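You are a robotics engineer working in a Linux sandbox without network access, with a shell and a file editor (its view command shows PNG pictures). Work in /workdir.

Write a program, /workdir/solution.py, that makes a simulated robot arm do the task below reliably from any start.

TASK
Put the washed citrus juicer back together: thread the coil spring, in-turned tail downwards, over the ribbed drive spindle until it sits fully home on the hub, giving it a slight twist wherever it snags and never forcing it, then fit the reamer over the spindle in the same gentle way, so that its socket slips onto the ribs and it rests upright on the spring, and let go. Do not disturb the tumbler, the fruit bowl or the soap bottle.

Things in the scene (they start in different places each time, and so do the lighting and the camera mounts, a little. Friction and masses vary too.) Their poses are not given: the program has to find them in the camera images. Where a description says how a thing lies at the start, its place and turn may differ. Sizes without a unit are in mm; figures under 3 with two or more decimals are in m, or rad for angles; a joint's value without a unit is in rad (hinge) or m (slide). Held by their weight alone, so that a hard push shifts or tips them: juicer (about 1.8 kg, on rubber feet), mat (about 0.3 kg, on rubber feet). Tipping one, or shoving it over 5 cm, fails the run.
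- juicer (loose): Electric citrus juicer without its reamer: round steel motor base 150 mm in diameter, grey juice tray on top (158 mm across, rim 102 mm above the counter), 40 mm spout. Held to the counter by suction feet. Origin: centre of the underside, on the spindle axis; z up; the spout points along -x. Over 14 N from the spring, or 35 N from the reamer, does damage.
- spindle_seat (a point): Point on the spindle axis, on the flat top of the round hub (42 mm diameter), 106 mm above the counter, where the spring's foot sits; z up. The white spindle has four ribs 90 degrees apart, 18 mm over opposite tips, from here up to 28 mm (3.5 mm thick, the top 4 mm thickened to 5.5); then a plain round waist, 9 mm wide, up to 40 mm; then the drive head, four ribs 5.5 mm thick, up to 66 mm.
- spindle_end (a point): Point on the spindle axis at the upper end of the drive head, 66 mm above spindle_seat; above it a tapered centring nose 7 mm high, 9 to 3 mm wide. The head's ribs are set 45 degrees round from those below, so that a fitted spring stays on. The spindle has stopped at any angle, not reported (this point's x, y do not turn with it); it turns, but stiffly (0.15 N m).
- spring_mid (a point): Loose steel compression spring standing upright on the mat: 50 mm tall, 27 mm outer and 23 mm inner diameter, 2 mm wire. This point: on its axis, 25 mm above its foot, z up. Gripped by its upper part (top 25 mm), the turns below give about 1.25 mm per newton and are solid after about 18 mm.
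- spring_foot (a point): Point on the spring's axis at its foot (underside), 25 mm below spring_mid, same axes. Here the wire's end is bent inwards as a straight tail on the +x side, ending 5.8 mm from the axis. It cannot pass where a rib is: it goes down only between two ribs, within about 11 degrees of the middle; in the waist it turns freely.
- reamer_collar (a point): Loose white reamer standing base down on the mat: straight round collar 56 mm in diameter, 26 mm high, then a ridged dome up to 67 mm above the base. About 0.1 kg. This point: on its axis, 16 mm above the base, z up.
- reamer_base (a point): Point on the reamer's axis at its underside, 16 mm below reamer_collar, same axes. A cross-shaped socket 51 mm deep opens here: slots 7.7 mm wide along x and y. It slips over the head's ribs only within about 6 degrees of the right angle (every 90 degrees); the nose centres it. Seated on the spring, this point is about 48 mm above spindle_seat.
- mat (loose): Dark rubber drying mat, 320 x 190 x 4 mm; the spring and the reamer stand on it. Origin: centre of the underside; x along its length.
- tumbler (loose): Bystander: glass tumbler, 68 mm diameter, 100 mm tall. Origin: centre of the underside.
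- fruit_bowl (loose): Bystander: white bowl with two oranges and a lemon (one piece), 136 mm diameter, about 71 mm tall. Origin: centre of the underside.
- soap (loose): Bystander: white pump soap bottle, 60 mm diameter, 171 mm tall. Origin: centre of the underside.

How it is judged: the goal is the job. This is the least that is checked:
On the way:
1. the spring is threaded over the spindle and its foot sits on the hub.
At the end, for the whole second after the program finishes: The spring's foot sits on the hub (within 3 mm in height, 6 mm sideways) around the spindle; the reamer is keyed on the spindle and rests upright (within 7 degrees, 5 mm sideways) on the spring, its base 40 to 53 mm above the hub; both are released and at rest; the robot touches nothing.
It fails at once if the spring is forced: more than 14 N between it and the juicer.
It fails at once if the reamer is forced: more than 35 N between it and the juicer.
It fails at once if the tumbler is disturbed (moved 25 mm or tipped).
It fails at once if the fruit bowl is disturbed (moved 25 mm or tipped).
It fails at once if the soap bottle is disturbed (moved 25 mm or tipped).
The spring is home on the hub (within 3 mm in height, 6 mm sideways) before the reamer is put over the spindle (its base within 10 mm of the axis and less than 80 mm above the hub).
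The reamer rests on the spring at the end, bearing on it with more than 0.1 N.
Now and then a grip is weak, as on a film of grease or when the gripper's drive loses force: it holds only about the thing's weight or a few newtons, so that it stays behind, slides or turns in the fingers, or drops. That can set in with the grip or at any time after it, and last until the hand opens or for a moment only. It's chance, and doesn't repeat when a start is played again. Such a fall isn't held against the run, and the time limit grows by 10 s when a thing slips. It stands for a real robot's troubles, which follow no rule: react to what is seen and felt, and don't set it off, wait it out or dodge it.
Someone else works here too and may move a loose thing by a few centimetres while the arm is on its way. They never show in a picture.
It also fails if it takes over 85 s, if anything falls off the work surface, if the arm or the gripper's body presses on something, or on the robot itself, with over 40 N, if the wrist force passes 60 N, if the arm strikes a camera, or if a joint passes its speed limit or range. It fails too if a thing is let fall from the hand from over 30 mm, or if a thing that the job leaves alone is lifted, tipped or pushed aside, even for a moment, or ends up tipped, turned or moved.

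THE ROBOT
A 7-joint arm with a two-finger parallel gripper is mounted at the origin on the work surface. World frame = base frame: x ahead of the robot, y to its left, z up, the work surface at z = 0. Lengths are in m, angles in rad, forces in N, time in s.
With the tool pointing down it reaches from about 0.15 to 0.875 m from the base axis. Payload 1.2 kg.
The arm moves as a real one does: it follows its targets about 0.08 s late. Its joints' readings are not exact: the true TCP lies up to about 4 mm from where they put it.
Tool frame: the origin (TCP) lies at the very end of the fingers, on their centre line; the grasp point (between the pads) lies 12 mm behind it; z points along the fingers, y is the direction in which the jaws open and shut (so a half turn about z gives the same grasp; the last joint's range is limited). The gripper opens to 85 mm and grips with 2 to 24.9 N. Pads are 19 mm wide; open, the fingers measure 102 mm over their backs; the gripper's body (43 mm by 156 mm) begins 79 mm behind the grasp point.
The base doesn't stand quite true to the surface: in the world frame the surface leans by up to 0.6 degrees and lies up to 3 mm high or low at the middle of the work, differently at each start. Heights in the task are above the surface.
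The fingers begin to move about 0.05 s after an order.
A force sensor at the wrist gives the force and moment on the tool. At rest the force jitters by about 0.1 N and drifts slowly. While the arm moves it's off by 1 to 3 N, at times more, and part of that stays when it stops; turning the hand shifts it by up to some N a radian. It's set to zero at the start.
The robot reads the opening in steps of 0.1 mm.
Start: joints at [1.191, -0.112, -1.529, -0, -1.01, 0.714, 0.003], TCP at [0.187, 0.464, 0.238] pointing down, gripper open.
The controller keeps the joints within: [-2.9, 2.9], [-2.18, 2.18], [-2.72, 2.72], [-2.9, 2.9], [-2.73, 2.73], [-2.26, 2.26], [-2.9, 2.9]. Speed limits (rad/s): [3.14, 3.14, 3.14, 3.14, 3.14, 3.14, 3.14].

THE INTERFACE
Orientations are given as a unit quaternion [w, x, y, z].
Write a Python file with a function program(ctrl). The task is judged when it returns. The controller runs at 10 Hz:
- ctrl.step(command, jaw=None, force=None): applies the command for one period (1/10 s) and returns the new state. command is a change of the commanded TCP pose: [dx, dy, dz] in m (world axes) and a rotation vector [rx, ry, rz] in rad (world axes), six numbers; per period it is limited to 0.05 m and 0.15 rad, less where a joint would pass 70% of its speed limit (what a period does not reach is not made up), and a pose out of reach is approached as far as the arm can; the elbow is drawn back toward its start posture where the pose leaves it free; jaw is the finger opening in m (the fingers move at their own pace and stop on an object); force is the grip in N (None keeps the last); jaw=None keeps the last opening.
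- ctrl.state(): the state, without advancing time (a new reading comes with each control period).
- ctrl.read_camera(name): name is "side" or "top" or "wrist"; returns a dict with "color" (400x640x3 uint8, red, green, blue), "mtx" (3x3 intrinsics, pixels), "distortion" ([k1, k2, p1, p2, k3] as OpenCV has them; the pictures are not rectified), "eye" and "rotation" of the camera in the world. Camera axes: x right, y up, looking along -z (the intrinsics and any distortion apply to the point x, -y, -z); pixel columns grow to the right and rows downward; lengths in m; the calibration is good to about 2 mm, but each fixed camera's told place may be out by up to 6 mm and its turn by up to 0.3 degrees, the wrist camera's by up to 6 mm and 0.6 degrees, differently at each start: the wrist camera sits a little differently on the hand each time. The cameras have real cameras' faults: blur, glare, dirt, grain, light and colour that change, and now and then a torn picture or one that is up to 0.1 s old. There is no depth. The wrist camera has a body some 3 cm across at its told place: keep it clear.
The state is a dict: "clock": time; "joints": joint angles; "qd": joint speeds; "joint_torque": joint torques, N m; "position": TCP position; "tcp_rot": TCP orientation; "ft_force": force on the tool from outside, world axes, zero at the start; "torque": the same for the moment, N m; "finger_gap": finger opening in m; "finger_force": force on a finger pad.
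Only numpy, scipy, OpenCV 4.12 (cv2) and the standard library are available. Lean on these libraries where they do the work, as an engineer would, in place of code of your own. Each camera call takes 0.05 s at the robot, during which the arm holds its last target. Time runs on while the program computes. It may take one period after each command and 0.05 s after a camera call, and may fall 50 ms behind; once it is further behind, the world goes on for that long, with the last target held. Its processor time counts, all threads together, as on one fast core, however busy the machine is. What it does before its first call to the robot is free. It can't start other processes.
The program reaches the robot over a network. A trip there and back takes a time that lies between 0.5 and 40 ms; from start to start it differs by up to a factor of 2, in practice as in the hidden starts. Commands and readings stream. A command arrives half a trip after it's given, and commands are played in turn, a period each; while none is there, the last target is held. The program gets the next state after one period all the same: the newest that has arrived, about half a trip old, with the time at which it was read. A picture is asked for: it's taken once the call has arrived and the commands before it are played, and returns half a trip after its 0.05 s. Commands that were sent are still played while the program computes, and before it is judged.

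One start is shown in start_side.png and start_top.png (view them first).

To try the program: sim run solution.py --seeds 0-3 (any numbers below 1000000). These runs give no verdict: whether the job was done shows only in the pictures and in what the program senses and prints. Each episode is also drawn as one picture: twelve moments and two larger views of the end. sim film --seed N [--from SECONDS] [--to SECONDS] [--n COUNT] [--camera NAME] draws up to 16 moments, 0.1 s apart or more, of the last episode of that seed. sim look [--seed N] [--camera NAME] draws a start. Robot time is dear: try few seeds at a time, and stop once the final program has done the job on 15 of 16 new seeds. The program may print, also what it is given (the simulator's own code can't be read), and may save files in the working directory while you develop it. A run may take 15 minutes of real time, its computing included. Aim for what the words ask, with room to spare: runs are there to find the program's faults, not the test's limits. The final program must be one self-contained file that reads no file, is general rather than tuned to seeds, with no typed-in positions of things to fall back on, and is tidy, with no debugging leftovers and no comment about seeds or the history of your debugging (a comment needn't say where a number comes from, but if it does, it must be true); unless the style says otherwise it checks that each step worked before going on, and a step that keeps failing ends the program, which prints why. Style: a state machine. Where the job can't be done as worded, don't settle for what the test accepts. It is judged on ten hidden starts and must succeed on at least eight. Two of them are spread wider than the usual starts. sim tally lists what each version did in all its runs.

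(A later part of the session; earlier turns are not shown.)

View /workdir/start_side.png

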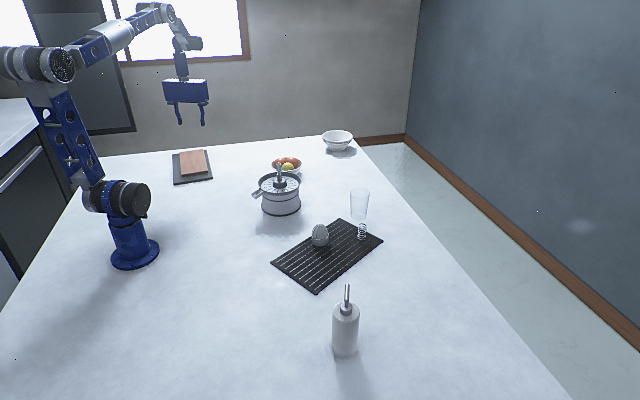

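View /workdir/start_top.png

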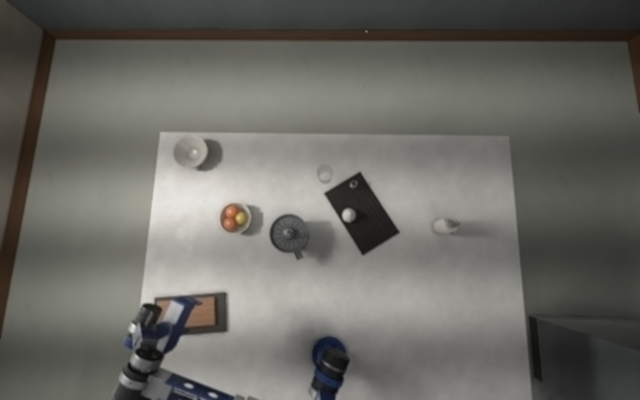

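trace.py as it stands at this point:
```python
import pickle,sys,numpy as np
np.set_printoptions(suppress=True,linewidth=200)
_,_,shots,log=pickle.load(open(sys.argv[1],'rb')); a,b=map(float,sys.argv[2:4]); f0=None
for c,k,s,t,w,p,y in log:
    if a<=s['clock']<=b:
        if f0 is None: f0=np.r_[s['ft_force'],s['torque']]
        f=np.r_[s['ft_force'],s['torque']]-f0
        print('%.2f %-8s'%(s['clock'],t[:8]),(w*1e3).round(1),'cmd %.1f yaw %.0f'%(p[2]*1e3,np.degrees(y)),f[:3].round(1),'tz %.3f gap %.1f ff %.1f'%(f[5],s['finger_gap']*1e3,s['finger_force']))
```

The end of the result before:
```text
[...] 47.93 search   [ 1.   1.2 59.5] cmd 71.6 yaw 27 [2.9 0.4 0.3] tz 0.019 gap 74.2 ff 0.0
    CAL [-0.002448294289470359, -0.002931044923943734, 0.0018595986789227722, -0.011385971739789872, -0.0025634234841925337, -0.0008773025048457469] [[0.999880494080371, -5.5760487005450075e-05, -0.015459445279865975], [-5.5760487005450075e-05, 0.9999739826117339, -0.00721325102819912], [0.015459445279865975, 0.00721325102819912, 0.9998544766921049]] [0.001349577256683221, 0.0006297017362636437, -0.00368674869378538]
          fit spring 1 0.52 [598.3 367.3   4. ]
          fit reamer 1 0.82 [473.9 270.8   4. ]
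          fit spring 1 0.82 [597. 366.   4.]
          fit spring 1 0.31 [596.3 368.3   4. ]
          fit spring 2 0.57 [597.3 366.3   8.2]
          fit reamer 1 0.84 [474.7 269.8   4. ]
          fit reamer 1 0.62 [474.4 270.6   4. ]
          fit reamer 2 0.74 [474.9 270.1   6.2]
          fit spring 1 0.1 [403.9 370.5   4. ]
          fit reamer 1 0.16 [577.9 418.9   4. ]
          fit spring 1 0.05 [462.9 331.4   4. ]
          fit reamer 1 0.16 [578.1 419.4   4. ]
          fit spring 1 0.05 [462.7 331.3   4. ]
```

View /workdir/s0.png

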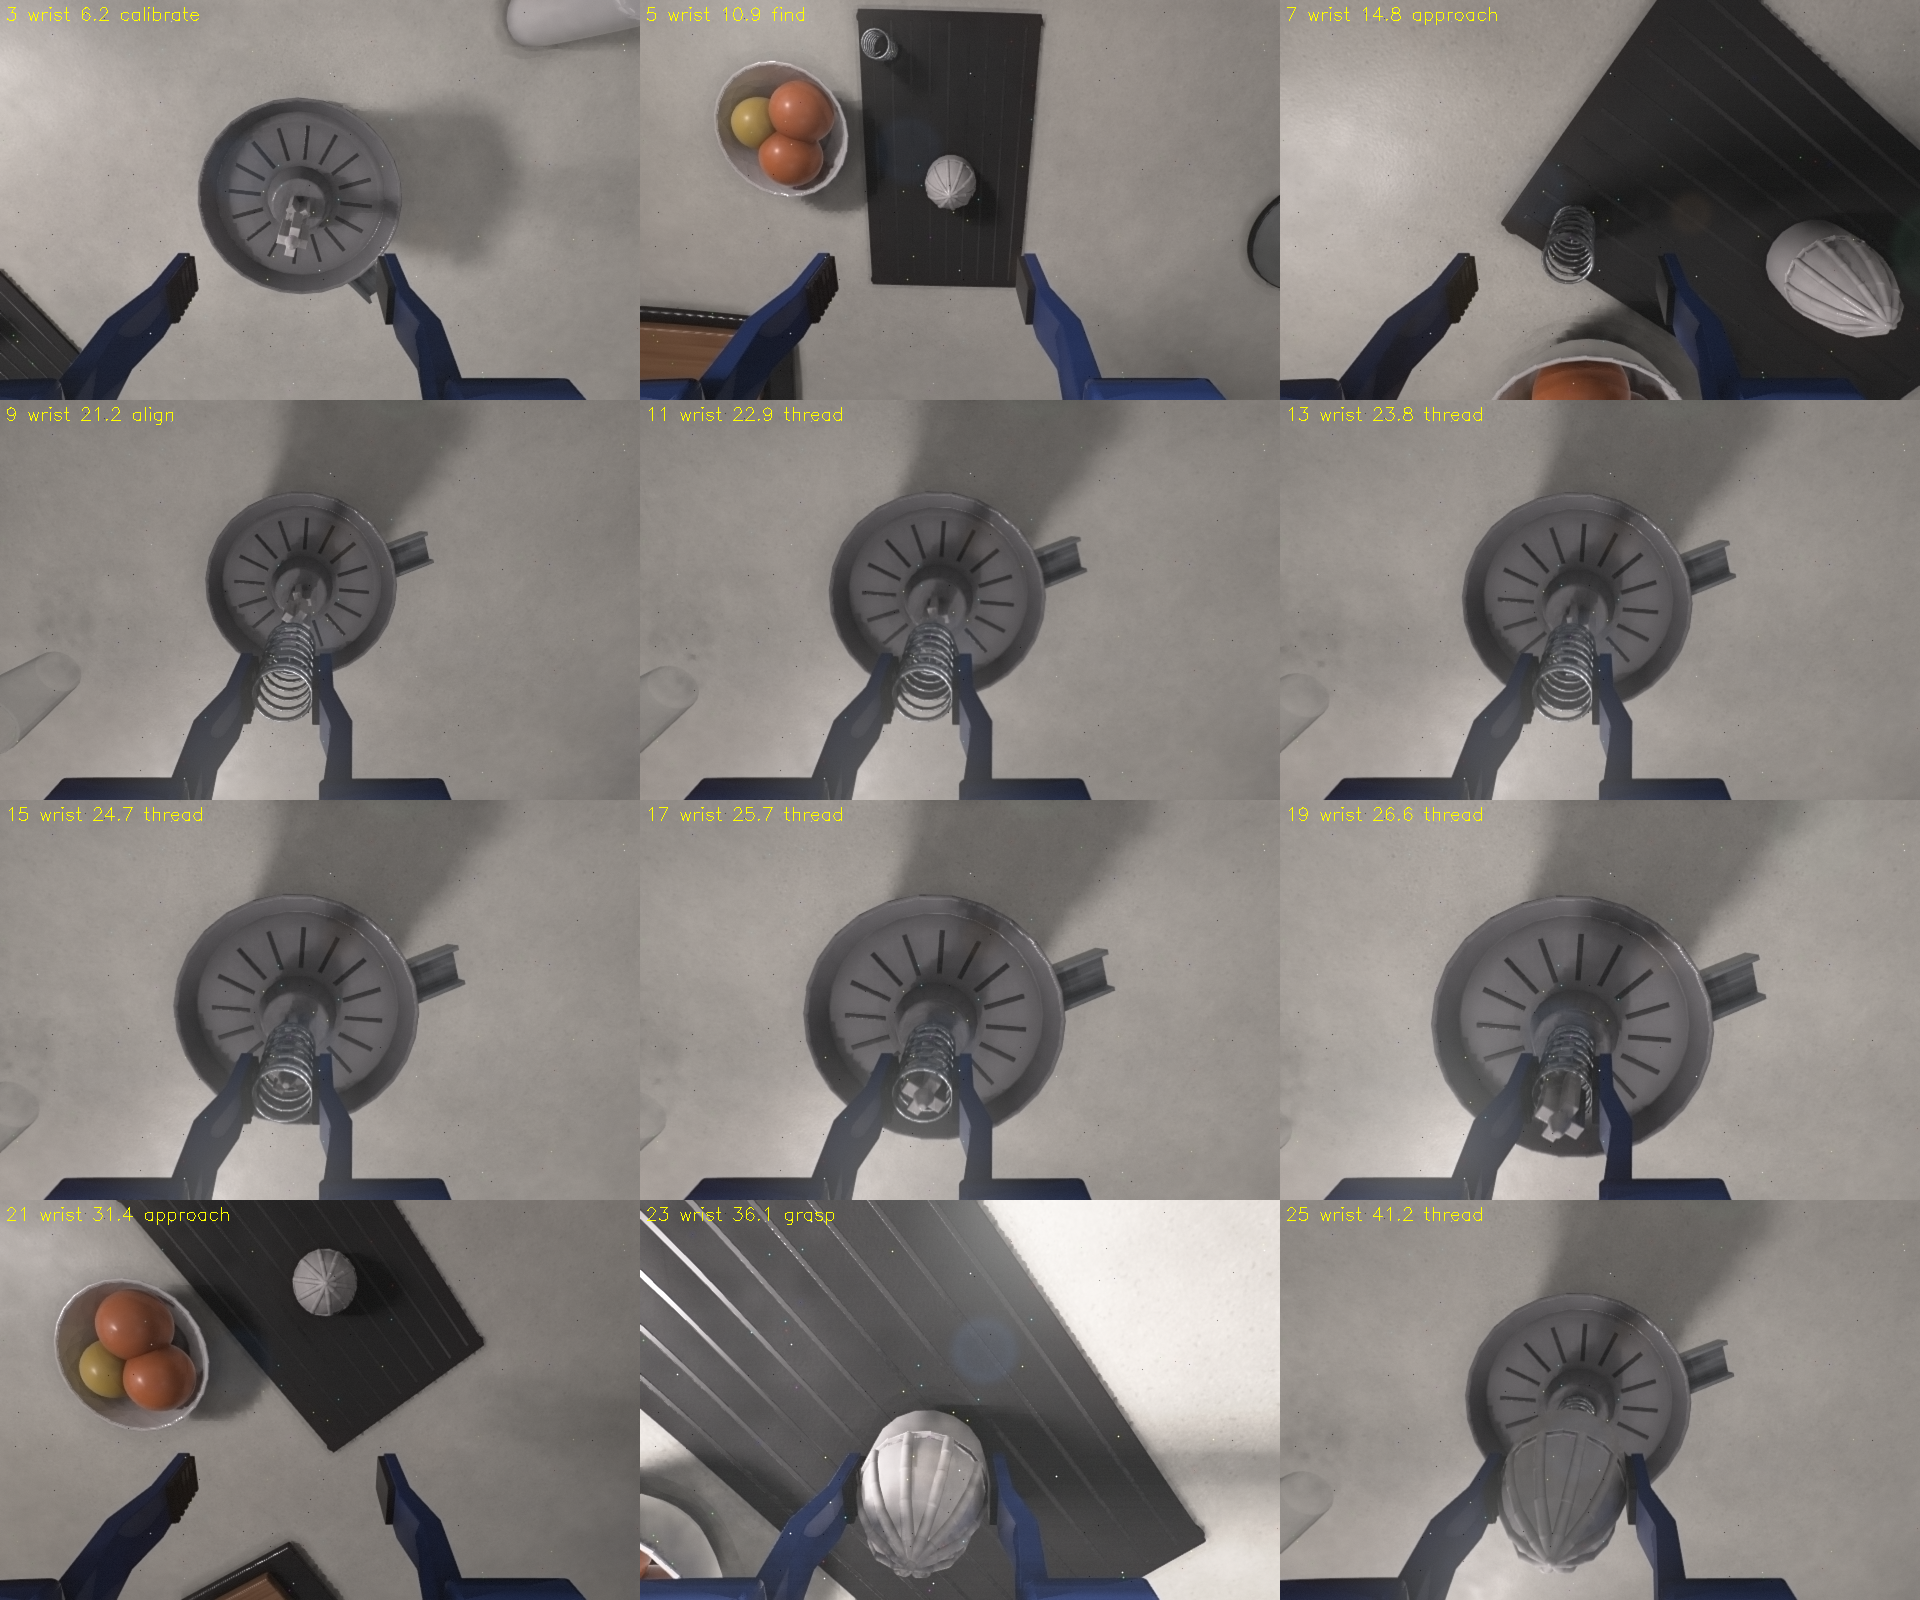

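```bash
cd /workdir; for F in $(grep REC out_b.txt | awk '{print $2}'); do echo $F; python3 trace.py $F 36 50 | grep thread | grep 'ff 20' | awk '{print}' | python3 -c "
import sys,re
L=sys.stdin.read().splitlines()
h=[float(re.findall(r'[-\d.]+',l.split('[')[1])[2]) for l in L]
k=[i for i,x in enumerate(h) if x<64]
if k: print('\n'.join(L[max(0,k[0]-14):k[0]+1]))
"; done; sim film --seed 9 --from 46.5 --to 48.5 --n 12 --camera wrist
```

```text
d/r_1799215976_19062.pkl
46.63 thread   [ 0.3 -0.6 68.5] cmd 67.9 yaw 10 [-0.1 -0.7  3.9] tz 0.030 gap 54.5 ff 20.0
46.73 thread   [ 0.3 -0.7 68.5] cmd 68.0 yaw 7 [-0.6 -0.5  3.7] tz 0.030 gap 54.5 ff 20.0
46.89 thread   [ 0.2 -0.7 68.4] cmd 68.0 yaw 4 [-0.  -0.8  3.1] tz 0.046 gap 54.5 ff 20.0
46.99 thread   [ 0.2 -0.7 68.4] cmd 68.0 yaw 2 [-0.3 -1.4  3.1] tz 0.032 gap 54.5 ff 20.0
47.09 thread   [ 0.2 -0.8 68.4] cmd 67.9 yaw -1 [-0.2 -1.2  3.2] tz 0.043 gap 54.5 ff 20.0
47.19 thread   [ 0.3 -0.8 68.4] cmd 67.9 yaw -4 [-0.3 -1.3  2. ] tz 0.034 gap 54.5 ff 20.0
47.35 thread   [ 0.4 -0.9 68.3] cmd 67.7 yaw -7 [-0.1 -0.5  2.6] tz 0.047 gap 54.5 ff 20.0
47.45 thread   [ 0.4 -1.  68.2] cmd 67.6 yaw -9 [ 0.6 -1.   3.5] tz 0.052 gap 54.5 ff 20.0
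47.55 thread   [ 0.4 -1.1 68.2] cmd 67.6 yaw -12 [-0.2 -1.5  3.4] tz 0.046 gap 54.5 ff 20.0
47.65 thread   [ 0.4 -1.3 68.1] cmd 67.6 yaw -15 [-0.4 -1.8  2.9] tz 0.046 gap 54.5 ff 20.0
47.81 thread   [ 0.2 -1.4 67.9] cmd 67.5 yaw -18 [ 0.2 -1.7 -0.3] tz 0.053 gap 54.5 ff 20.0
47.91 thread   [-0.4 -0.3 65.5] cmd 66.5 yaw -18 [ 0.2 -0.7 -0.5] tz 0.042 gap 54.5 ff 20.0
48.01 thread   [-0.7  0.3 64.5] cmd 65.5 yaw -18 [-0.3 -1.  -0.8] tz 0.043 gap 54.5 ff 20.0
48.11 thread   [-0.8  0.2 64. ] cmd 64.5 yaw -18 [ 0.3 -0.8 -0.9] tz 0.049 gap 54.5 ff 20.0
48.27 thread   [-0.4  0.  63.6] cmd 63.5 yaw -18 [ 0.1 -1.3 -0.6] tz 0.042 gap 54.5 ff 20.0
d/r_1799215976_19063.pkl
39.69 thread   [ 0.4  0.1 75.6] cmd 74.0 yaw -41 [0.4 0.5 0.3] tz 0.011 gap 56.4 ff 20.0
39.79 thread   [ 0.3  0.  73.8] cmd 72.0 yaw -41 [0.5 0.8 0.3] tz 0.002 gap 56.4 ff 20.0
39.89 thread   [ 0.2 -0.  71.6] cmd 70.0 yaw -41 [0.7 1.1 0.2] tz 0.008 gap 56.4 ff 20.0
40.05 thread   [ 0.  -0.1 69.6] cmd 69.0 yaw -41 [0.8 0.4 0.4] tz 0.004 gap 56.4 ff 20.0
40.15 thread   [ 0.2 -0.  68.8] cmd 68.0 yaw -41 [0.6 0.5 0.9] tz -0.001 gap 56.4 ff 20.0
40.25 thread   [ 0.2 -0.1 67.8] cmd 67.0 yaw -41 [0.6 0.7 0.6] tz -0.002 gap 56.4 ff 20.0
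40.35 thread   [ 0.2 -0.1 66.8] cmd 66.0 yaw -41 [0.3 0.3 0.4] tz 0.006 gap 56.4 ff 20.0
40.52 thread   [ 0.2 -0.1 65.7] cmd 65.0 yaw -41 [0.9 0.6 0.4] tz 0.003 gap 56.4 ff 20.0
40.62 thread   [ 0.2 -0.1 64.8] cmd 64.0 yaw -41 [0.8 1.  0.6] tz 0.015 gap 56.4 ff 20.0
40.72 thread   [ 0.2 -0.1 63.7] cmd 63.0 yaw -41 [0.5 0.3 1.6] tz 0.003 gap 56.4 ff 20.0
d/r_1799215976_19064.pkl
d/r_1799215976_19065.pkl
43.02 thread   [ 0.4  0.4 66.9] cmd 68.2 yaw 1 [-0.9  0.5  6.1] tz -0.009 gap 56.3 ff 20.0
43.12 thread   [ 0.4  0.4 66.8] cmd 68.4 yaw 4 [-0.4 -0.5  6.5] tz -0.014 gap 56.3 ff 20.0
43.22 thread   [ 0.4  0.4 66.8] cmd 68.6 yaw 6 [-1.5 -0.7  6.5] tz -0.014 gap 56.3 ff 20.0
43.38 thread   [ 0.3  0.4 66.8] cmd 68.9 yaw 9 [-0.4 -1.2  4.4] tz -0.010 gap 56.3 ff 20.0
43.48 thread   [ 0.3  0.3 66.8] cmd 68.9 yaw 12 [-0.3 -1.4  4. ] tz -0.014 gap 56.3 ff 20.0
43.58 thread   [ 0.2  0.3 66.8] cmd 68.8 yaw 15 [-0.6 -0.3  3.7] tz -0.010 gap 56.3 ff 20.0
43.68 thread   [ 0.1  0.2 66.7] cmd 68.7 yaw 17 [-1.1 -1.   4. ] tz -0.011 gap 56.3 ff 20.0
43.84 thread   [-0.1  0.  66.6] cmd 68.7 yaw 20 [-1.3  0.1  2.2] tz -0.005 gap 56.3 ff 20.0
43.94 thread   [-0.4 -0.5 66.4] cmd 68.4 yaw 23 [-1.1 -1.2  0.3] tz 0.034 gap 56.3 ff 20.0
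44.04 thread   [-0.5 -0.5 66.3] cmd 67.4 yaw 23 [-0.6 -0.9  0.9] tz -0.003 gap 56.3 ff 20.0
44.14 thread   [-0.5 -0.6 66.2] cmd 66.4 yaw 23 [-0.5 -1.3  0.7] tz 0.003 gap 56.3 ff 20.0
44.30 thread   [-0.1 -0.3 66.2] cmd 65.4 yaw 23 [-0.3 -1.4  0.6] tz 0.006 gap 56.3 ff 20.0
44.40 thread   [ 0.3  0.  66.1] cmd 64.4 yaw 23 [-0.3 -1.1  0.3] tz -0.006 gap 56.3 ff 20.0
44.50 thread   [ 0.2  0.1 64.8] cmd 63.4 yaw 23 [-1.1 -1.7  0.3] tz -0.010 gap 56.3 ff 20.0
44.60 thread   [ 0.2  0.  63.5] cmd 62.4 yaw 23 [-0.3 -1.3  0.7] tz -0.009 gap 56.3 ff 20.0
d/r_1799216060_27748.pkl
d/r_1799216063_28119.pkl
39.83 thread   [ 0.2  0.1 75.7] cmd 74.0 yaw -54 [-0.9  0.6  0.2] tz -0.007 gap 55.1 ff 20.0
39.92 thread   [-0.1  0.  74. ] cmd 72.0 yaw -54 [-1.2  0.5 -0.1] tz -0.007 gap 55.1 ff 20.0
40.02 thread   [-0.1  0.  71.9] cmd 70.0 yaw -54 [-0.9  0.2 -0. ] tz -0.013 gap 55.1 ff 20.0
40.19 thread   [-0.2 -0.  69.8] cmd 69.0 yaw -54 [-0.8  0.3  0.2] tz -0.008 gap 55.1 ff 20.0
40.29 thread   [-0.1  0.  69. ] cmd 68.0 yaw -54 [-0.6  0.1  0. ] tz -0.003 gap 55.1 ff 20.0
40.39 thread   [-0.1  0.  67.9] cmd 67.0 yaw -54 [-0.9 -0.1  0.1] tz -0.014 gap 55.1 ff 20.0
40.49 thread   [-0.1  0.  66.9] cmd 66.0 yaw -54 [-0.7  0.3  0. ] tz -0.015 gap 55.1 ff 20.0
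40.66 thread   [-0.1  0.  66.2] cmd 65.0 yaw -54 [-0.8  0.3  1.2] tz -0.013 gap 55.1 ff 20.0
40.76 thread   [-0.1  0.  65.8] cmd 64.0 yaw -54 [-1.1  0.3  2.7] tz -0.011 gap 55.1 ff 20.0
40.86 thread   [-0.3 -0.5 64. ] cmd 64.0 yaw -54 [-0.7  0.1 -0.1] tz -0.014 gap 55.1 ff 20.0
40.96 thread   [-0.3 -0.6 63.4] cmd 63.0 yaw -54 [-1.   0.4 -0.4] tz -0.008 gap 55.1 ff 20.0
picture: /workdir/pics/part_1_9.png
```

View /workdir/pics/part_1_9.png

```bash
cd /workdir; python3 trace.py d/r_1799215976_19063.pkl 39.6 45.2; python3 trace.py d/r_1799215976_19064.pkl 38.4 44;  python3 trace.py d/r_1799216060_27748.pkl 22.1 27.5
```

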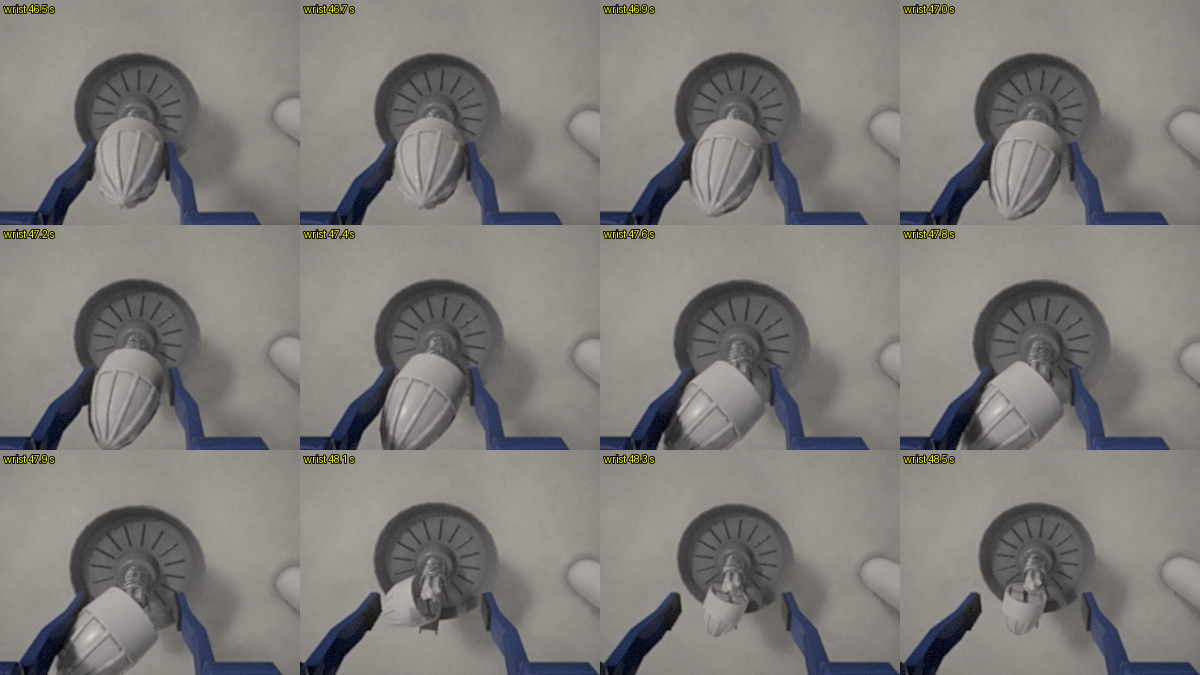

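```text
39.69 thread   [ 0.4  0.1 75.6] cmd 74.0 yaw -41 [0. 0. 0.] tz 0.000 gap 56.4 ff 20.0
39.79 thread   [ 0.3  0.  73.8] cmd 72.0 yaw -41 [0.2 0.3 0. ] tz -0.009 gap 56.4 ff 20.0
39.89 thread   [ 0.2 -0.  71.6] cmd 70.0 yaw -41 [ 0.3  0.7 -0.1] tz -0.003 gap 56.4 ff 20.0
40.05 thread   [ 0.  -0.1 69.6] cmd 69.0 yaw -41 [ 0.4 -0.   0.1] tz -0.007 gap 56.4 ff 20.0
40.15 thread   [ 0.2 -0.  68.8] cmd 68.0 yaw -41 [0.2 0.  0.6] tz -0.012 gap 56.4 ff 20.0
40.25 thread   [ 0.2 -0.1 67.8] cmd 67.0 yaw -41 [0.2 0.2 0.3] tz -0.013 gap 56.4 ff 20.0
40.35 thread   [ 0.2 -0.1 66.8] cmd 66.0 yaw -41 [-0.  -0.2  0.1] tz -0.005 gap 56.4 ff 20.0
40.52 thread   [ 0.2 -0.1 65.7] cmd 65.0 yaw -41 [0.5 0.1 0.1] tz -0.008 gap 56.4 ff 20.0
40.62 thread   [ 0.2 -0.1 64.8] cmd 64.0 yaw -41 [0.4 0.5 0.3] tz 0.004 gap 56.4 ff 20.0
40.72 thread   [ 0.2 -0.1 63.7] cmd 63.0 yaw -41 [ 0.2 -0.2  1.3] tz -0.007 gap 56.4 ff 20.0
40.82 thread   [ 0.2 -0.1 63.7] cmd 62.0 yaw -41 [ 0.1 -0.1  2.9] tz -0.006 gap 56.4 ff 20.0
40.98 thread   [ 0.3 -0.1 63.6] cmd 62.0 yaw -41 [-0.5 -0.6  5.4] tz -0.007 gap 56.4 ff 20.0
41.08 thread   [ 0.4 -0.  63.6] cmd 62.2 yaw -38 [-0.8 -0.   6. ] tz -0.025 gap 56.4 ff 20.0
41.18 thread   [ 0.7  0.2 63.6] cmd 62.4 yaw -35 [-0.1 -0.2  5.3] tz -0.020 gap 56.4 ff 20.0
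41.28 thread   [ 0.9  0.3 63.6] cmd 62.5 yaw -33 [-0.3  0.1  4.8] tz -0.018 gap 56.4 ff 20.0
41.45 thread   [ 1.   0.4 63.6] cmd 62.6 yaw -30 [0.2 0.2 5.2] tz -0.015 gap 56.4 ff 20.0
41.55 thread   [ 1.1  0.4 63.6] cmd 62.8 yaw -27 [0.7 0.3 4.8] tz -0.017 gap 56.4 ff 20.0
41.65 thread   [ 1.1  0.5 63.5] cmd 62.9 yaw -24 [ 0.6 -0.3  4.8] tz -0.007 gap 56.4 ff 20.0
41.75 thread   [ 1.2  0.6 63.5] cmd 63.0 yaw -22 [1.  0.7 5. ] tz -0.005 gap 56.4 ff 20.0
41.91 thread   [ 1.3  0.6 63.5] cmd 63.1 yaw -19 [0.4 1.1 3.7] tz -0.006 gap 56.4 ff 20.0
42.01 thread   [ 1.4  0.7 63.5] cmd 63.0 yaw -16 [0.3 0.4 3.5] tz -0.003 gap 56.4 ff 20.0
42.11 thread   [ 1.4  0.8 63.5] cmd 63.0 yaw -13 [-0.1  0.7  4.6] tz 0.006 gap 56.4 ff 20.0
42.21 thread   [ 1.4  0.8 63.4] cmd 63.0 yaw -11 [-0.1  1.2  3.9] tz -0.005 gap 56.4 ff 20.0
42.37 thread   [ 1.3  0.7 63.3] cmd 63.0 yaw -8 [0.6 1.6 4.1] tz 0.000 gap 56.4 ff 20.0
42.47 thread   [ 0.9  0.4 62.9] cmd 63.0 yaw -5 [0.6 0.1 0.9] tz 0.013 gap 56.4 ff 20.0
42.57 thread   [-0.5 -0.6 60.9] cmd 62.0 yaw -5 [ 0.7  1.  -0.8] tz 0.013 gap 56.4 ff 20.0
42.67 thread   [-0.7 -0.6 60.1] cmd 61.0 yaw -5 [ 0.9  0.8 -0. ] tz 0.006 gap 56.4 ff 20.0
42.83 thread   [-0.4 -0.4 59.7] cmd 60.0 yaw -5 [ 1.   0.6 -0.1] tz 0.007 gap 56.4 ff 20.0
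42.92 thread   [-0.1 -0.2 59.2] cmd 59.0 yaw -5 [0.5 0.6 0.3] tz 0.008 gap 56.4 ff 20.0
43.02 thread   [-0.  -0.1 58.5] cmd 58.0 yaw -5 [0.8 0.8 0.1] tz 0.005 gap 56.4 ff 20.0
43.12 thread   [ 0.1  0.  57.7] cmd 57.0 yaw -5 [0.3 0.8 0.3] tz 0.015 gap 56.4 ff 20.0
43.29 thread   [ 0.1  0.1 56.7] cmd 56.0 yaw -5 [0.6 0.7 0.1] tz 0.007 gap 56.4 ff 20.0
43.39 thread   [ 0.2  0.2 55.6] cmd 54.0 yaw -5 [ 1.2  1.  -0.1] tz 0.001 gap 56.4 ff 20.0
43.49 thread   [ 0.1  0.1 53.5] cmd 52.0 yaw -5 [0.8 0.4 0.3] tz 0.019 gap 56.4 ff 20.0
43.59 thread   [-0.   0.  51.7] cmd 51.0 yaw -5 [ 0.7  0.9 -0.2] tz 0.014 gap 56.4 ff 20.0
43.76 thread   [ 0.2  0.1 50.7] cmd 50.0 yaw -5 [ 0.7  1.4 -0. ] tz 0.020 gap 56.4 ff 20.0
43.86 thread   [ 0.2  0.1 49.8] cmd 49.0 yaw -5 [0.9 0.9 0.1] tz 0.022 gap 56.4 ff 20.0
43.96 thread   [ 0.2  0.1 48.8] cmd 48.0 yaw -5 [ 0.4  0.7 -0.1] tz 0.011 gap 56.4 ff 20.0
44.06 thread   [ 0.2  0.1 47.7] cmd 47.0 yaw -5 [ 0.8  0.6 -0. ] tz 0.007 gap 56.4 ff 20.0
44.23 thread   [ 0.2  0.  46.9] cmd 46.0 yaw -5 [0.8 1.1 0.6] tz 0.020 gap 56.4 ff 20.0
44.33 thread   [ 0.2  0.  46.2] cmd 45.0 yaw -5 [0.2 0.5 0.9] tz 0.016 gap 56.4 ff 20.0
44.42 thread   [ 0.2  0.1 45.4] cmd 44.0 yaw -5 [0.4 0.9 1.9] tz 0.014 gap 56.4 ff 20.0
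44.52 thread   [ 0.3  0.1 44.5] cmd 43.0 yaw -5 [0.2 0.5 2.5] tz 0.015 gap 56.4 ff 20.0
44.68 release  [ 0.3  0.1 43.9] cmd 46.0 yaw -5 [0.4 0.5 2.9] tz 0.023 gap 56.4 ff 20.0
44.78 release  [ 0.2  0.  44.1] cmd 49.0 yaw -5 [0.9 0.8 2.4] tz 0.009 gap 56.4 ff 20.0
44.88 release  [ 0.1  0.  45.4] cmd 49.0 yaw -5 [0.8 0.8 1.7] tz 0.014 gap 56.4 ff 20.0
44.98 release  [-0.2 -0.1 46. ] cmd 49.0 yaw -5 [0.4 0.7 1.1] tz 0.013 gap 58.5 ff 0.0
45.08 release  [-1.2 -0.6 46.4] cmd 49.0 yaw -5 [0.6 0.9 1. ] tz 0.018 gap 69.5 ff 0.0
45.18 release  [-0.8 -0.4 47.1] cmd 49.0 yaw -5 [0.6 0.8 1. ] tz 0.018 gap 81.3 ff 0.0
38.40 align    [-0.1 -0.1 76. ] cmd 76.0 yaw -79 [0. 0. 0.] tz 0.000 gap 54.5 ff 18.5
38.50 thread   [ 0.  -0.1 75.7] cmd 74.0 yaw -79 [-0.5  0.1 -0.2] tz -0.008 gap 54.5 ff 18.5
38.60 thread   [-0.  -0.1 73.9] cmd 72.0 yaw -79 [ 0.5 -0.2  0. ] tz -0.016 gap 54.5 ff 18.5
38.70 thread   [-0.2 -0.1 71.7] cmd 70.0 yaw -79 [ 0.3 -0.2  0.5] tz -0.015 gap 54.5 ff 18.5
38.86 thread   [-0.2 -0.1 69.7] cmd 69.0 yaw -79 [-0.2  0.1  0.2] tz -0.013 gap 54.5 ff 18.5
38.96 thread   [-0.  -0.1 68.8] cmd 68.0 yaw -79 [-0.2  0.2 -0.4] tz -0.011 gap 54.5 ff 18.5
39.06 thread   [-0.1 -0.1 67.8] cmd 67.0 yaw -79 [ 0.4  0.1 -0.1] tz -0.012 gap 54.5 ff 18.5
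39.16 thread   [-0.1 -0.1 67.3] cmd 66.0 yaw -79 [0.  0.4 2.1] tz -0.017 gap 54.5 ff 18.5
39.33 thread   [-0.1 -0.2 66.6] cmd 65.0 yaw -79 [-0.3  0.3  2.8] tz -0.011 gap 54.5 ff 18.5
39.42 thread   [-0.1 -0.2 65.8] cmd 65.0 yaw -79 [-0.4 -0.1  2.7] tz -0.014 gap 54.5 ff 18.5
39.52 thread   [-0.1 -0.2 65.5] cmd 64.9 yaw -76 [ 0.2 -0.4  2.4] tz -0.010 gap 54.5 ff 18.5
39.62 thread   [-0.  -0.2 65.2] cmd 64.7 yaw -74 [-0.7 -0.4  2.8] tz -0.013 gap 54.5 ff 18.5
39.78 thread   [ 0.  -0.2 64.9] cmd 64.5 yaw -71 [-0.2 -1.   3.2] tz -0.027 gap 54.5 ff 18.5
39.88 thread   [ 0.  -0.2 64.8] cmd 64.4 yaw -68 [-0.6 -0.2  2.7] tz -0.011 gap 54.5 ff 18.5
39.98 thread   [ 0.1 -0.2 64.7] cmd 64.3 yaw -65 [ 0.2 -0.2  2.6] tz -0.022 gap 54.5 ff 18.5
40.08 thread   [ 0.1 -0.2 64.5] cmd 64.1 yaw -63 [ 0.1 -0.5  3.3] tz -0.007 gap 54.5 ff 18.5
40.25 thread   [ 0.1 -0.2 64.3] cmd 64.0 yaw -60 [-0.   0.2  3.1] tz -0.016 gap 54.5 ff 18.5
40.35 thread   [ 0.1 -0.2 64.2] cmd 63.9 yaw -57 [ 0.2 -1.3  3.2] tz -0.015 gap 54.5 ff 18.5
40.45 thread   [ 0.1 -0.2 64.1] cmd 63.8 yaw -54 [-0.7 -1.   2.7] tz -0.019 gap 54.5 ff 18.5
40.55 thread   [ 0.1 -0.2 64. ] cmd 63.7 yaw -52 [ 0.6 -0.   2.5] tz -0.012 gap 54.5 ff 18.5
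40.71 thread   [ 0.1 -0.2 63.8] cmd 63.5 yaw -49 [-0.1  0.1  2.5] tz -0.026 gap 54.5 ff 18.5
40.81 thread   [ 0.1 -0.2 63.6] cmd 63.3 yaw -46 [0.5 0.4 2.2] tz -0.014 gap 54.5 ff 18.5
40.91 thread   [ 0.1 -0.2 63.4] cmd 63.1 yaw -43 [ 0.7 -0.5  1.4] tz -0.018 gap 54.5 ff 18.5
41.01 thread   [ 0.1 -0.2 63.3] cmd 63.0 yaw -41 [1.5 0.1 2.4] tz -0.021 gap 54.5 ff 18.5
41.17 thread   [ 0.1 -0.2 63.1] cmd 63.0 yaw -38 [ 0.2 -0.2  3.1] tz -0.035 gap 54.5 ff 18.5
41.27 thread   [ 0.1 -0.2 63. ] cmd 63.0 yaw -35 [0.7 0.  3.2] tz -0.019 gap 54.5 ff 18.5
41.38 thread   [ 0.3 -0.2 62.7] cmd 63.0 yaw -32 [ 0.5 -0.4  2. ] tz -0.018 gap 54.5 ff 18.5
41.48 thread   [-0.  -0.4 62. ] cmd 63.0 yaw -30 [ 1.3 -0.1 -1. ] tz -0.020 gap 54.5 ff 18.5
41.63 thread   [-0.2 -0.3 61.6] cmd 62.0 yaw -30 [ 0.4  0.1 -0.1] tz -0.013 gap 54.5 ff 18.5
41.73 thread   [-0.4 -0.2 61. ] cmd 61.0 yaw -30 [ 0.5 -0.2 -0.3] tz -0.028 gap 54.5 ff 18.5
41.83 thread   [-0.3 -0.1 60.4] cmd 60.0 yaw -30 [ 0.6 -0.2 -0.3] tz -0.007 gap 54.5 ff 18.5
41.93 thread   [-0.3 -0.  59.6] cmd 59.0 yaw -30 [ 0.5  0.1 -0.4] tz -0.018 gap 54.5 ff 18.5
42.10 thread   [-0.2 -0.  58.6] cmd 58.0 yaw -30 [ 0.7  0.1 -0. ] tz -0.022 gap 54.5 ff 18.5
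42.20 thread   [-0.1 -0.  57.8] cmd 57.0 yaw -30 [ 0.6 -0.4 -0.2] tz -0.015 gap 54.5 ff 18.5
42.30 thread   [-0.2  0.  56.8] cmd 56.0 yaw -30 [ 0.5 -0.1 -0.2] tz -0.007 gap 54.5 ff 18.5
42.40 thread   [-0.1 -0.  55.6] cmd 54.0 yaw -30 [0.3 0.1 0.1] tz -0.010 gap 54.5 ff 18.5
42.56 thread   [-0.1 -0.  53.5] cmd 52.0 yaw -30 [ 0.4 -0.1  0.1] tz -0.008 gap 54.5 ff 18.5
42.66 thread   [-0.1  0.  51.9] cmd 51.0 yaw -30 [ 0.8 -0.2 -0.6] tz -0.011 gap 54.5 ff 18.5
42.76 thread   [-0.2  0.  50.8] cmd 50.0 yaw -30 [0.4 0.3 0.1] tz -0.019 gap 54.5 ff 18.5
42.86 thread   [-0.2  0.  49.8] cmd 49.0 yaw -30 [ 0.2 -0.3 -0. ] tz -0.016 gap 54.5 ff 18.5
43.02 thread   [-0.2  0.  48.7] cmd 48.0 yaw -30 [ 0.3 -0.2  0.2] tz -0.016 gap 54.5 ff 18.5
43.12 thread   [-0.1  0.  47.9] cmd 47.0 yaw -30 [ 0.6 -0.2  0.3] tz -0.013 gap 54.5 ff 18.5
43.23 thread   [-0.1  0.  46.9] cmd 46.0 yaw -30 [ 0.7  0.3 -0. ] tz -0.020 gap 54.5 ff 18.5
43.33 thread   [ 0.   0.  46.1] cmd 45.0 yaw -30 [ 0.5 -0.2  0.7] tz -0.018 gap 54.5 ff 18.5
43.48 thread   [ 0.1 -0.  45.2] cmd 44.0 yaw -30 [ 0.5 -0.4  1.7] tz -0.021 gap 54.5 ff 18.5
43.58 thread   [ 0.2 -0.  44.4] cmd 43.0 yaw -30 [ 0.5 -0.2  1.5] tz -0.014 gap 54.5 ff 18.5
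43.68 release  [-0.1  0.1 44. ] cmd 46.0 yaw -30 [0.4 0.5 1.5] tz -0.018 gap 54.5 ff 18.5
43.78 release  [-0.5  0.1 44.1] cmd 49.0 yaw -30 [1.4 0.6 2. ] tz -0.021 gap 54.5 ff 18.5
43.88 release  [-0.9  0.2 45.5] cmd 49.0 yaw -30 [ 1.1 -0.3  0.5] tz -0.025 gap 54.5 ff 18.5
43.98 release  [-1.6  0.3 46.2] cmd 49.0 yaw -30 [0.4 0.4 1. ] tz -0.013 gap 56.0 ff 0.0
22.12 align    [ 0.3  0.1 76.4] cmd 76.0 yaw -89 [0. 0. 0.] tz 0.000 gap 25.4 ff 14.0
22.23 thread   [ 0.4  0.1 75.9] cmd 74.0 yaw -89 [-0.1  0.  -0. ] tz 0.003 gap 25.4 ff 14.0
22.32 thread   [ 0.2  0.1 74.1] cmd 72.0 yaw -89 [-1.1  0.2  0.3] tz -0.005 gap 25.4 ff 14.0
22.43 thread   [ 0.1  0.2 72. ] cmd 70.0 yaw -89 [-0.3  0.   0.2] tz 0.004 gap 25.4 ff 14.0
22.58 thread   [ 0.   0.2 69.8] cmd 68.0 yaw -89 [ 0.3 -0.2  0.4] tz 0.009 gap 25.4 ff 14.0
22.68 thread   [ 0.1  0.2 68. ] cmd 66.0 yaw -89 [-0.4 -0.3 -0.4] tz 0.005 gap 25.4 ff 14.0
22.78 thread   [-0.8  0.6 65.9] cmd 64.0 yaw -89 [-0.9  0.1  0.7] tz 0.011 gap 25.4 ff 14.0
22.88 thread   [-0.9  0.6 63.8] cmd 62.0 yaw -89 [-0.1  0.2  0.1] tz -0.004 gap 25.4 ff 14.0
23.04 thread   [-0.6  0.5 61.7] cmd 60.0 yaw -89 [-0.6 -0.2  0.5] tz -0.004 gap 25.4 ff 14.0
23.14 thread   [-0.5  0.5 59.9] cmd 58.0 yaw -89 [-0.8 -0.6  0.6] tz 0.002 gap 25.4 ff 14.0
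23.24 thread   [-0.4  0.5 57.8] cmd 56.0 yaw -89 [-0.6  0.   0.3] tz 0.002 gap 25.4 ff 14.0
23.34 thread   [-0.3  0.5 55.8] cmd 54.0 yaw -89 [-0.3 -0.1 -0.1] tz -0.003 gap 25.4 ff 14.0
23.50 thread   [-0.2  0.5 53.7] cmd 52.0 yaw -89 [-0.4  0.2  0.7] tz 0.007 gap 25.4 ff 14.0
23.60 thread   [-0.2  0.5 51.9] cmd 50.0 yaw -89 [-0.9  0.2  0.5] tz 0.009 gap 25.4 ff 14.0
23.70 thread   [-0.1  0.5 49.8] cmd 48.0 yaw -89 [-0.6  0.4  0.3] tz 0.001 gap 25.4 ff 14.0
23.80 thread   [-0.1  0.5 47.8] cmd 46.0 yaw -89 [-0.8  0.5 -0. ] tz -0.001 gap 25.4 ff 14.0
23.97 thread   [-0.2  0.3 45.7] cmd 44.0 yaw -89 [-0.7  0.1  0. ] tz 0.002 gap 25.4 ff 14.0
24.07 thread   [-0.2  0.2 43.9] cmd 42.0 yaw -89 [-0.9  0.2  0.3] tz 0.008 gap 25.4 ff 14.0
24.17 thread   [-0.2  0.2 41.9] cmd 40.0 yaw -89 [-1.1  0.3  0.4] tz 0.005 gap 25.4 ff 14.0
24.27 thread   [ 1.2 -0.5 40. ] cmd 38.0 yaw -89 [ 0.4  0.2 -0. ] tz 0.004 gap 25.4 ff 14.0
24.43 thread   [ 0.7 -0.3 37.8] cmd 36.0 yaw -89 [-0.2 -0.   0.1] tz 0.003 gap 25.4 ff 14.0
24.53 thread   [ 0.6 -0.2 36. ] cmd 34.0 yaw -89 [-0.  -0.1 -0.4] tz -0.001 gap 25.4 ff 14.0
24.63 thread   [ 0.3 -0.1 33.9] cmd 32.0 yaw -89 [-0.2 -0.1  0. ] tz -0.001 gap 25.4 ff 14.0
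24.73 thread   [ 0.2 -0.1 31.9] cmd 30.0 yaw -89 [0.2 0.5 0.3] tz -0.002 gap 25.4 ff 14.0
24.90 thread   [ 0.2 -0.1 29.8] cmd 28.0 yaw -89 [-0.3  0.2  0.3] tz 0.000 gap 25.4 ff 14.0
25.00 thread   [ 1.1 -0.3 28.1] cmd 26.0 yaw -89 [-0.2  0.1  0.3] tz 0.004 gap 25.4 ff 14.0
25.10 thread   [ 0.9 -0.1 26. ] cmd 24.0 yaw -89 [-0.2  0.3  0.5] tz 0.001 gap 25.4 ff 14.0
25.20 thread   [ 0.   0.1 23.8] cmd 22.0 yaw -89 [-0.3  0.7  0.5] tz -0.003 gap 25.4 ff 14.0
25.37 thread   [ 0.1 -0.1 21.7] cmd 20.0 yaw -89 [-0.2 -0.2  0.7] tz -0.003 gap 25.4 ff 14.0
25.47 thread   [ 0.1 -0.  19.9] cmd 18.0 yaw -89 [-0.1 -0.2  0.6] tz 0.003 gap 25.4 ff 14.0
25.57 thread   [ 0.1 -0.  17.9] cmd 16.0 yaw -89 [-0.5 -0.  -0. ] tz 0.000 gap 25.4 ff 14.0
25.67 thread   [ 0.1  0.  15.9] cmd 14.0 yaw -89 [0.1 0.1 0.3] tz -0.000 gap 25.4 ff 14.0
25.83 thread   [ 0.1 -0.  13.8] cmd 12.0 yaw -89 [-0.4  0.3 -0. ] tz -0.005 gap 25.4 ff 14.0
25.93 thread   [ 0.1  0.  11.9] cmd 10.0 yaw -89 [0.  0.  0.1] tz 0.009 gap 25.4 ff 14.0
26.03 thread   [0.1 0.1 9.9] cmd 8.0 yaw -89 [-0.1  0.2  0.4] tz -0.006 gap 25.4 ff 14.0
26.13 thread   [0.1 0.1 7.9] cmd 6.0 yaw -89 [ 0.6 -0.1 -0.3] tz -0.001 gap 25.4 ff 14.0
26.29 thread   [0.1 0.  5.8] cmd 4.0 yaw -89 [0.2 0.2 0.4] tz -0.001 gap 25.4 ff 14.0
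26.39 thread   [0.1 0.  3.9] cmd 2.0 yaw -89 [ 0.2 -0.1  0.1] tz -0.002 gap 25.4 ff 14.0
26.49 thread   [0.1 0.  1.9] cmd -0.0 yaw -89 [0.  0.  0.8] tz -0.004 gap 25.4 ff 14.0
26.59 thread   [ 0.1 -0.1  0.3] cmd -2.0 yaw -89 [-0.1 -0.3  1.7] tz -0.002 gap 25.4 ff 14.0
26.75 thread   [ 0.1 -0.1 -1.3] cmd -4.0 yaw -89 [-0.7  0.   2.4] tz -0.001 gap 25.4 ff 14.0
26.85 release  [ 0.1 -0.1 -2. ] cmd -1.5 yaw -89 [-0.2  0.2  3.3] tz -0.002 gap 25.4 ff 14.0
26.95 release  [ 0.1 -0.1 -2. ] cmd 1.0 yaw -89 [-0.1 -0.   3.6] tz 0.000 gap 25.4 ff 14.0
27.05 release  [ 0.  -0.  -1.6] cmd 1.0 yaw -89 [ 0.6 -0.6  3.2] tz 0.004 gap 25.5 ff 14.0
27.15 release  [-0.7  0.3 -1.3] cmd 1.0 yaw -89 [ 0.4 -0.9  0.9] tz -0.005 gap 27.5 ff 0.1
27.25 release  [-3.9  1.4 -1.6] cmd 1.0 yaw -89 [-0.8  0.3  0.7] tz -0.007 gap 38.5 ff 0.0
27.35 release  [-2.1  0.8 -1.3] cmd 1.0 yaw -89 [ 0.4 -0.2  0.3] tz 0.003 gap 48.1 ff 0.0
27.45 release  [-2.2  0.8 -0.8] cmd 1.0 yaw -89 [-0.1 -0.   0.2] tz 0.004 gap 49.8 ff 0.0
```

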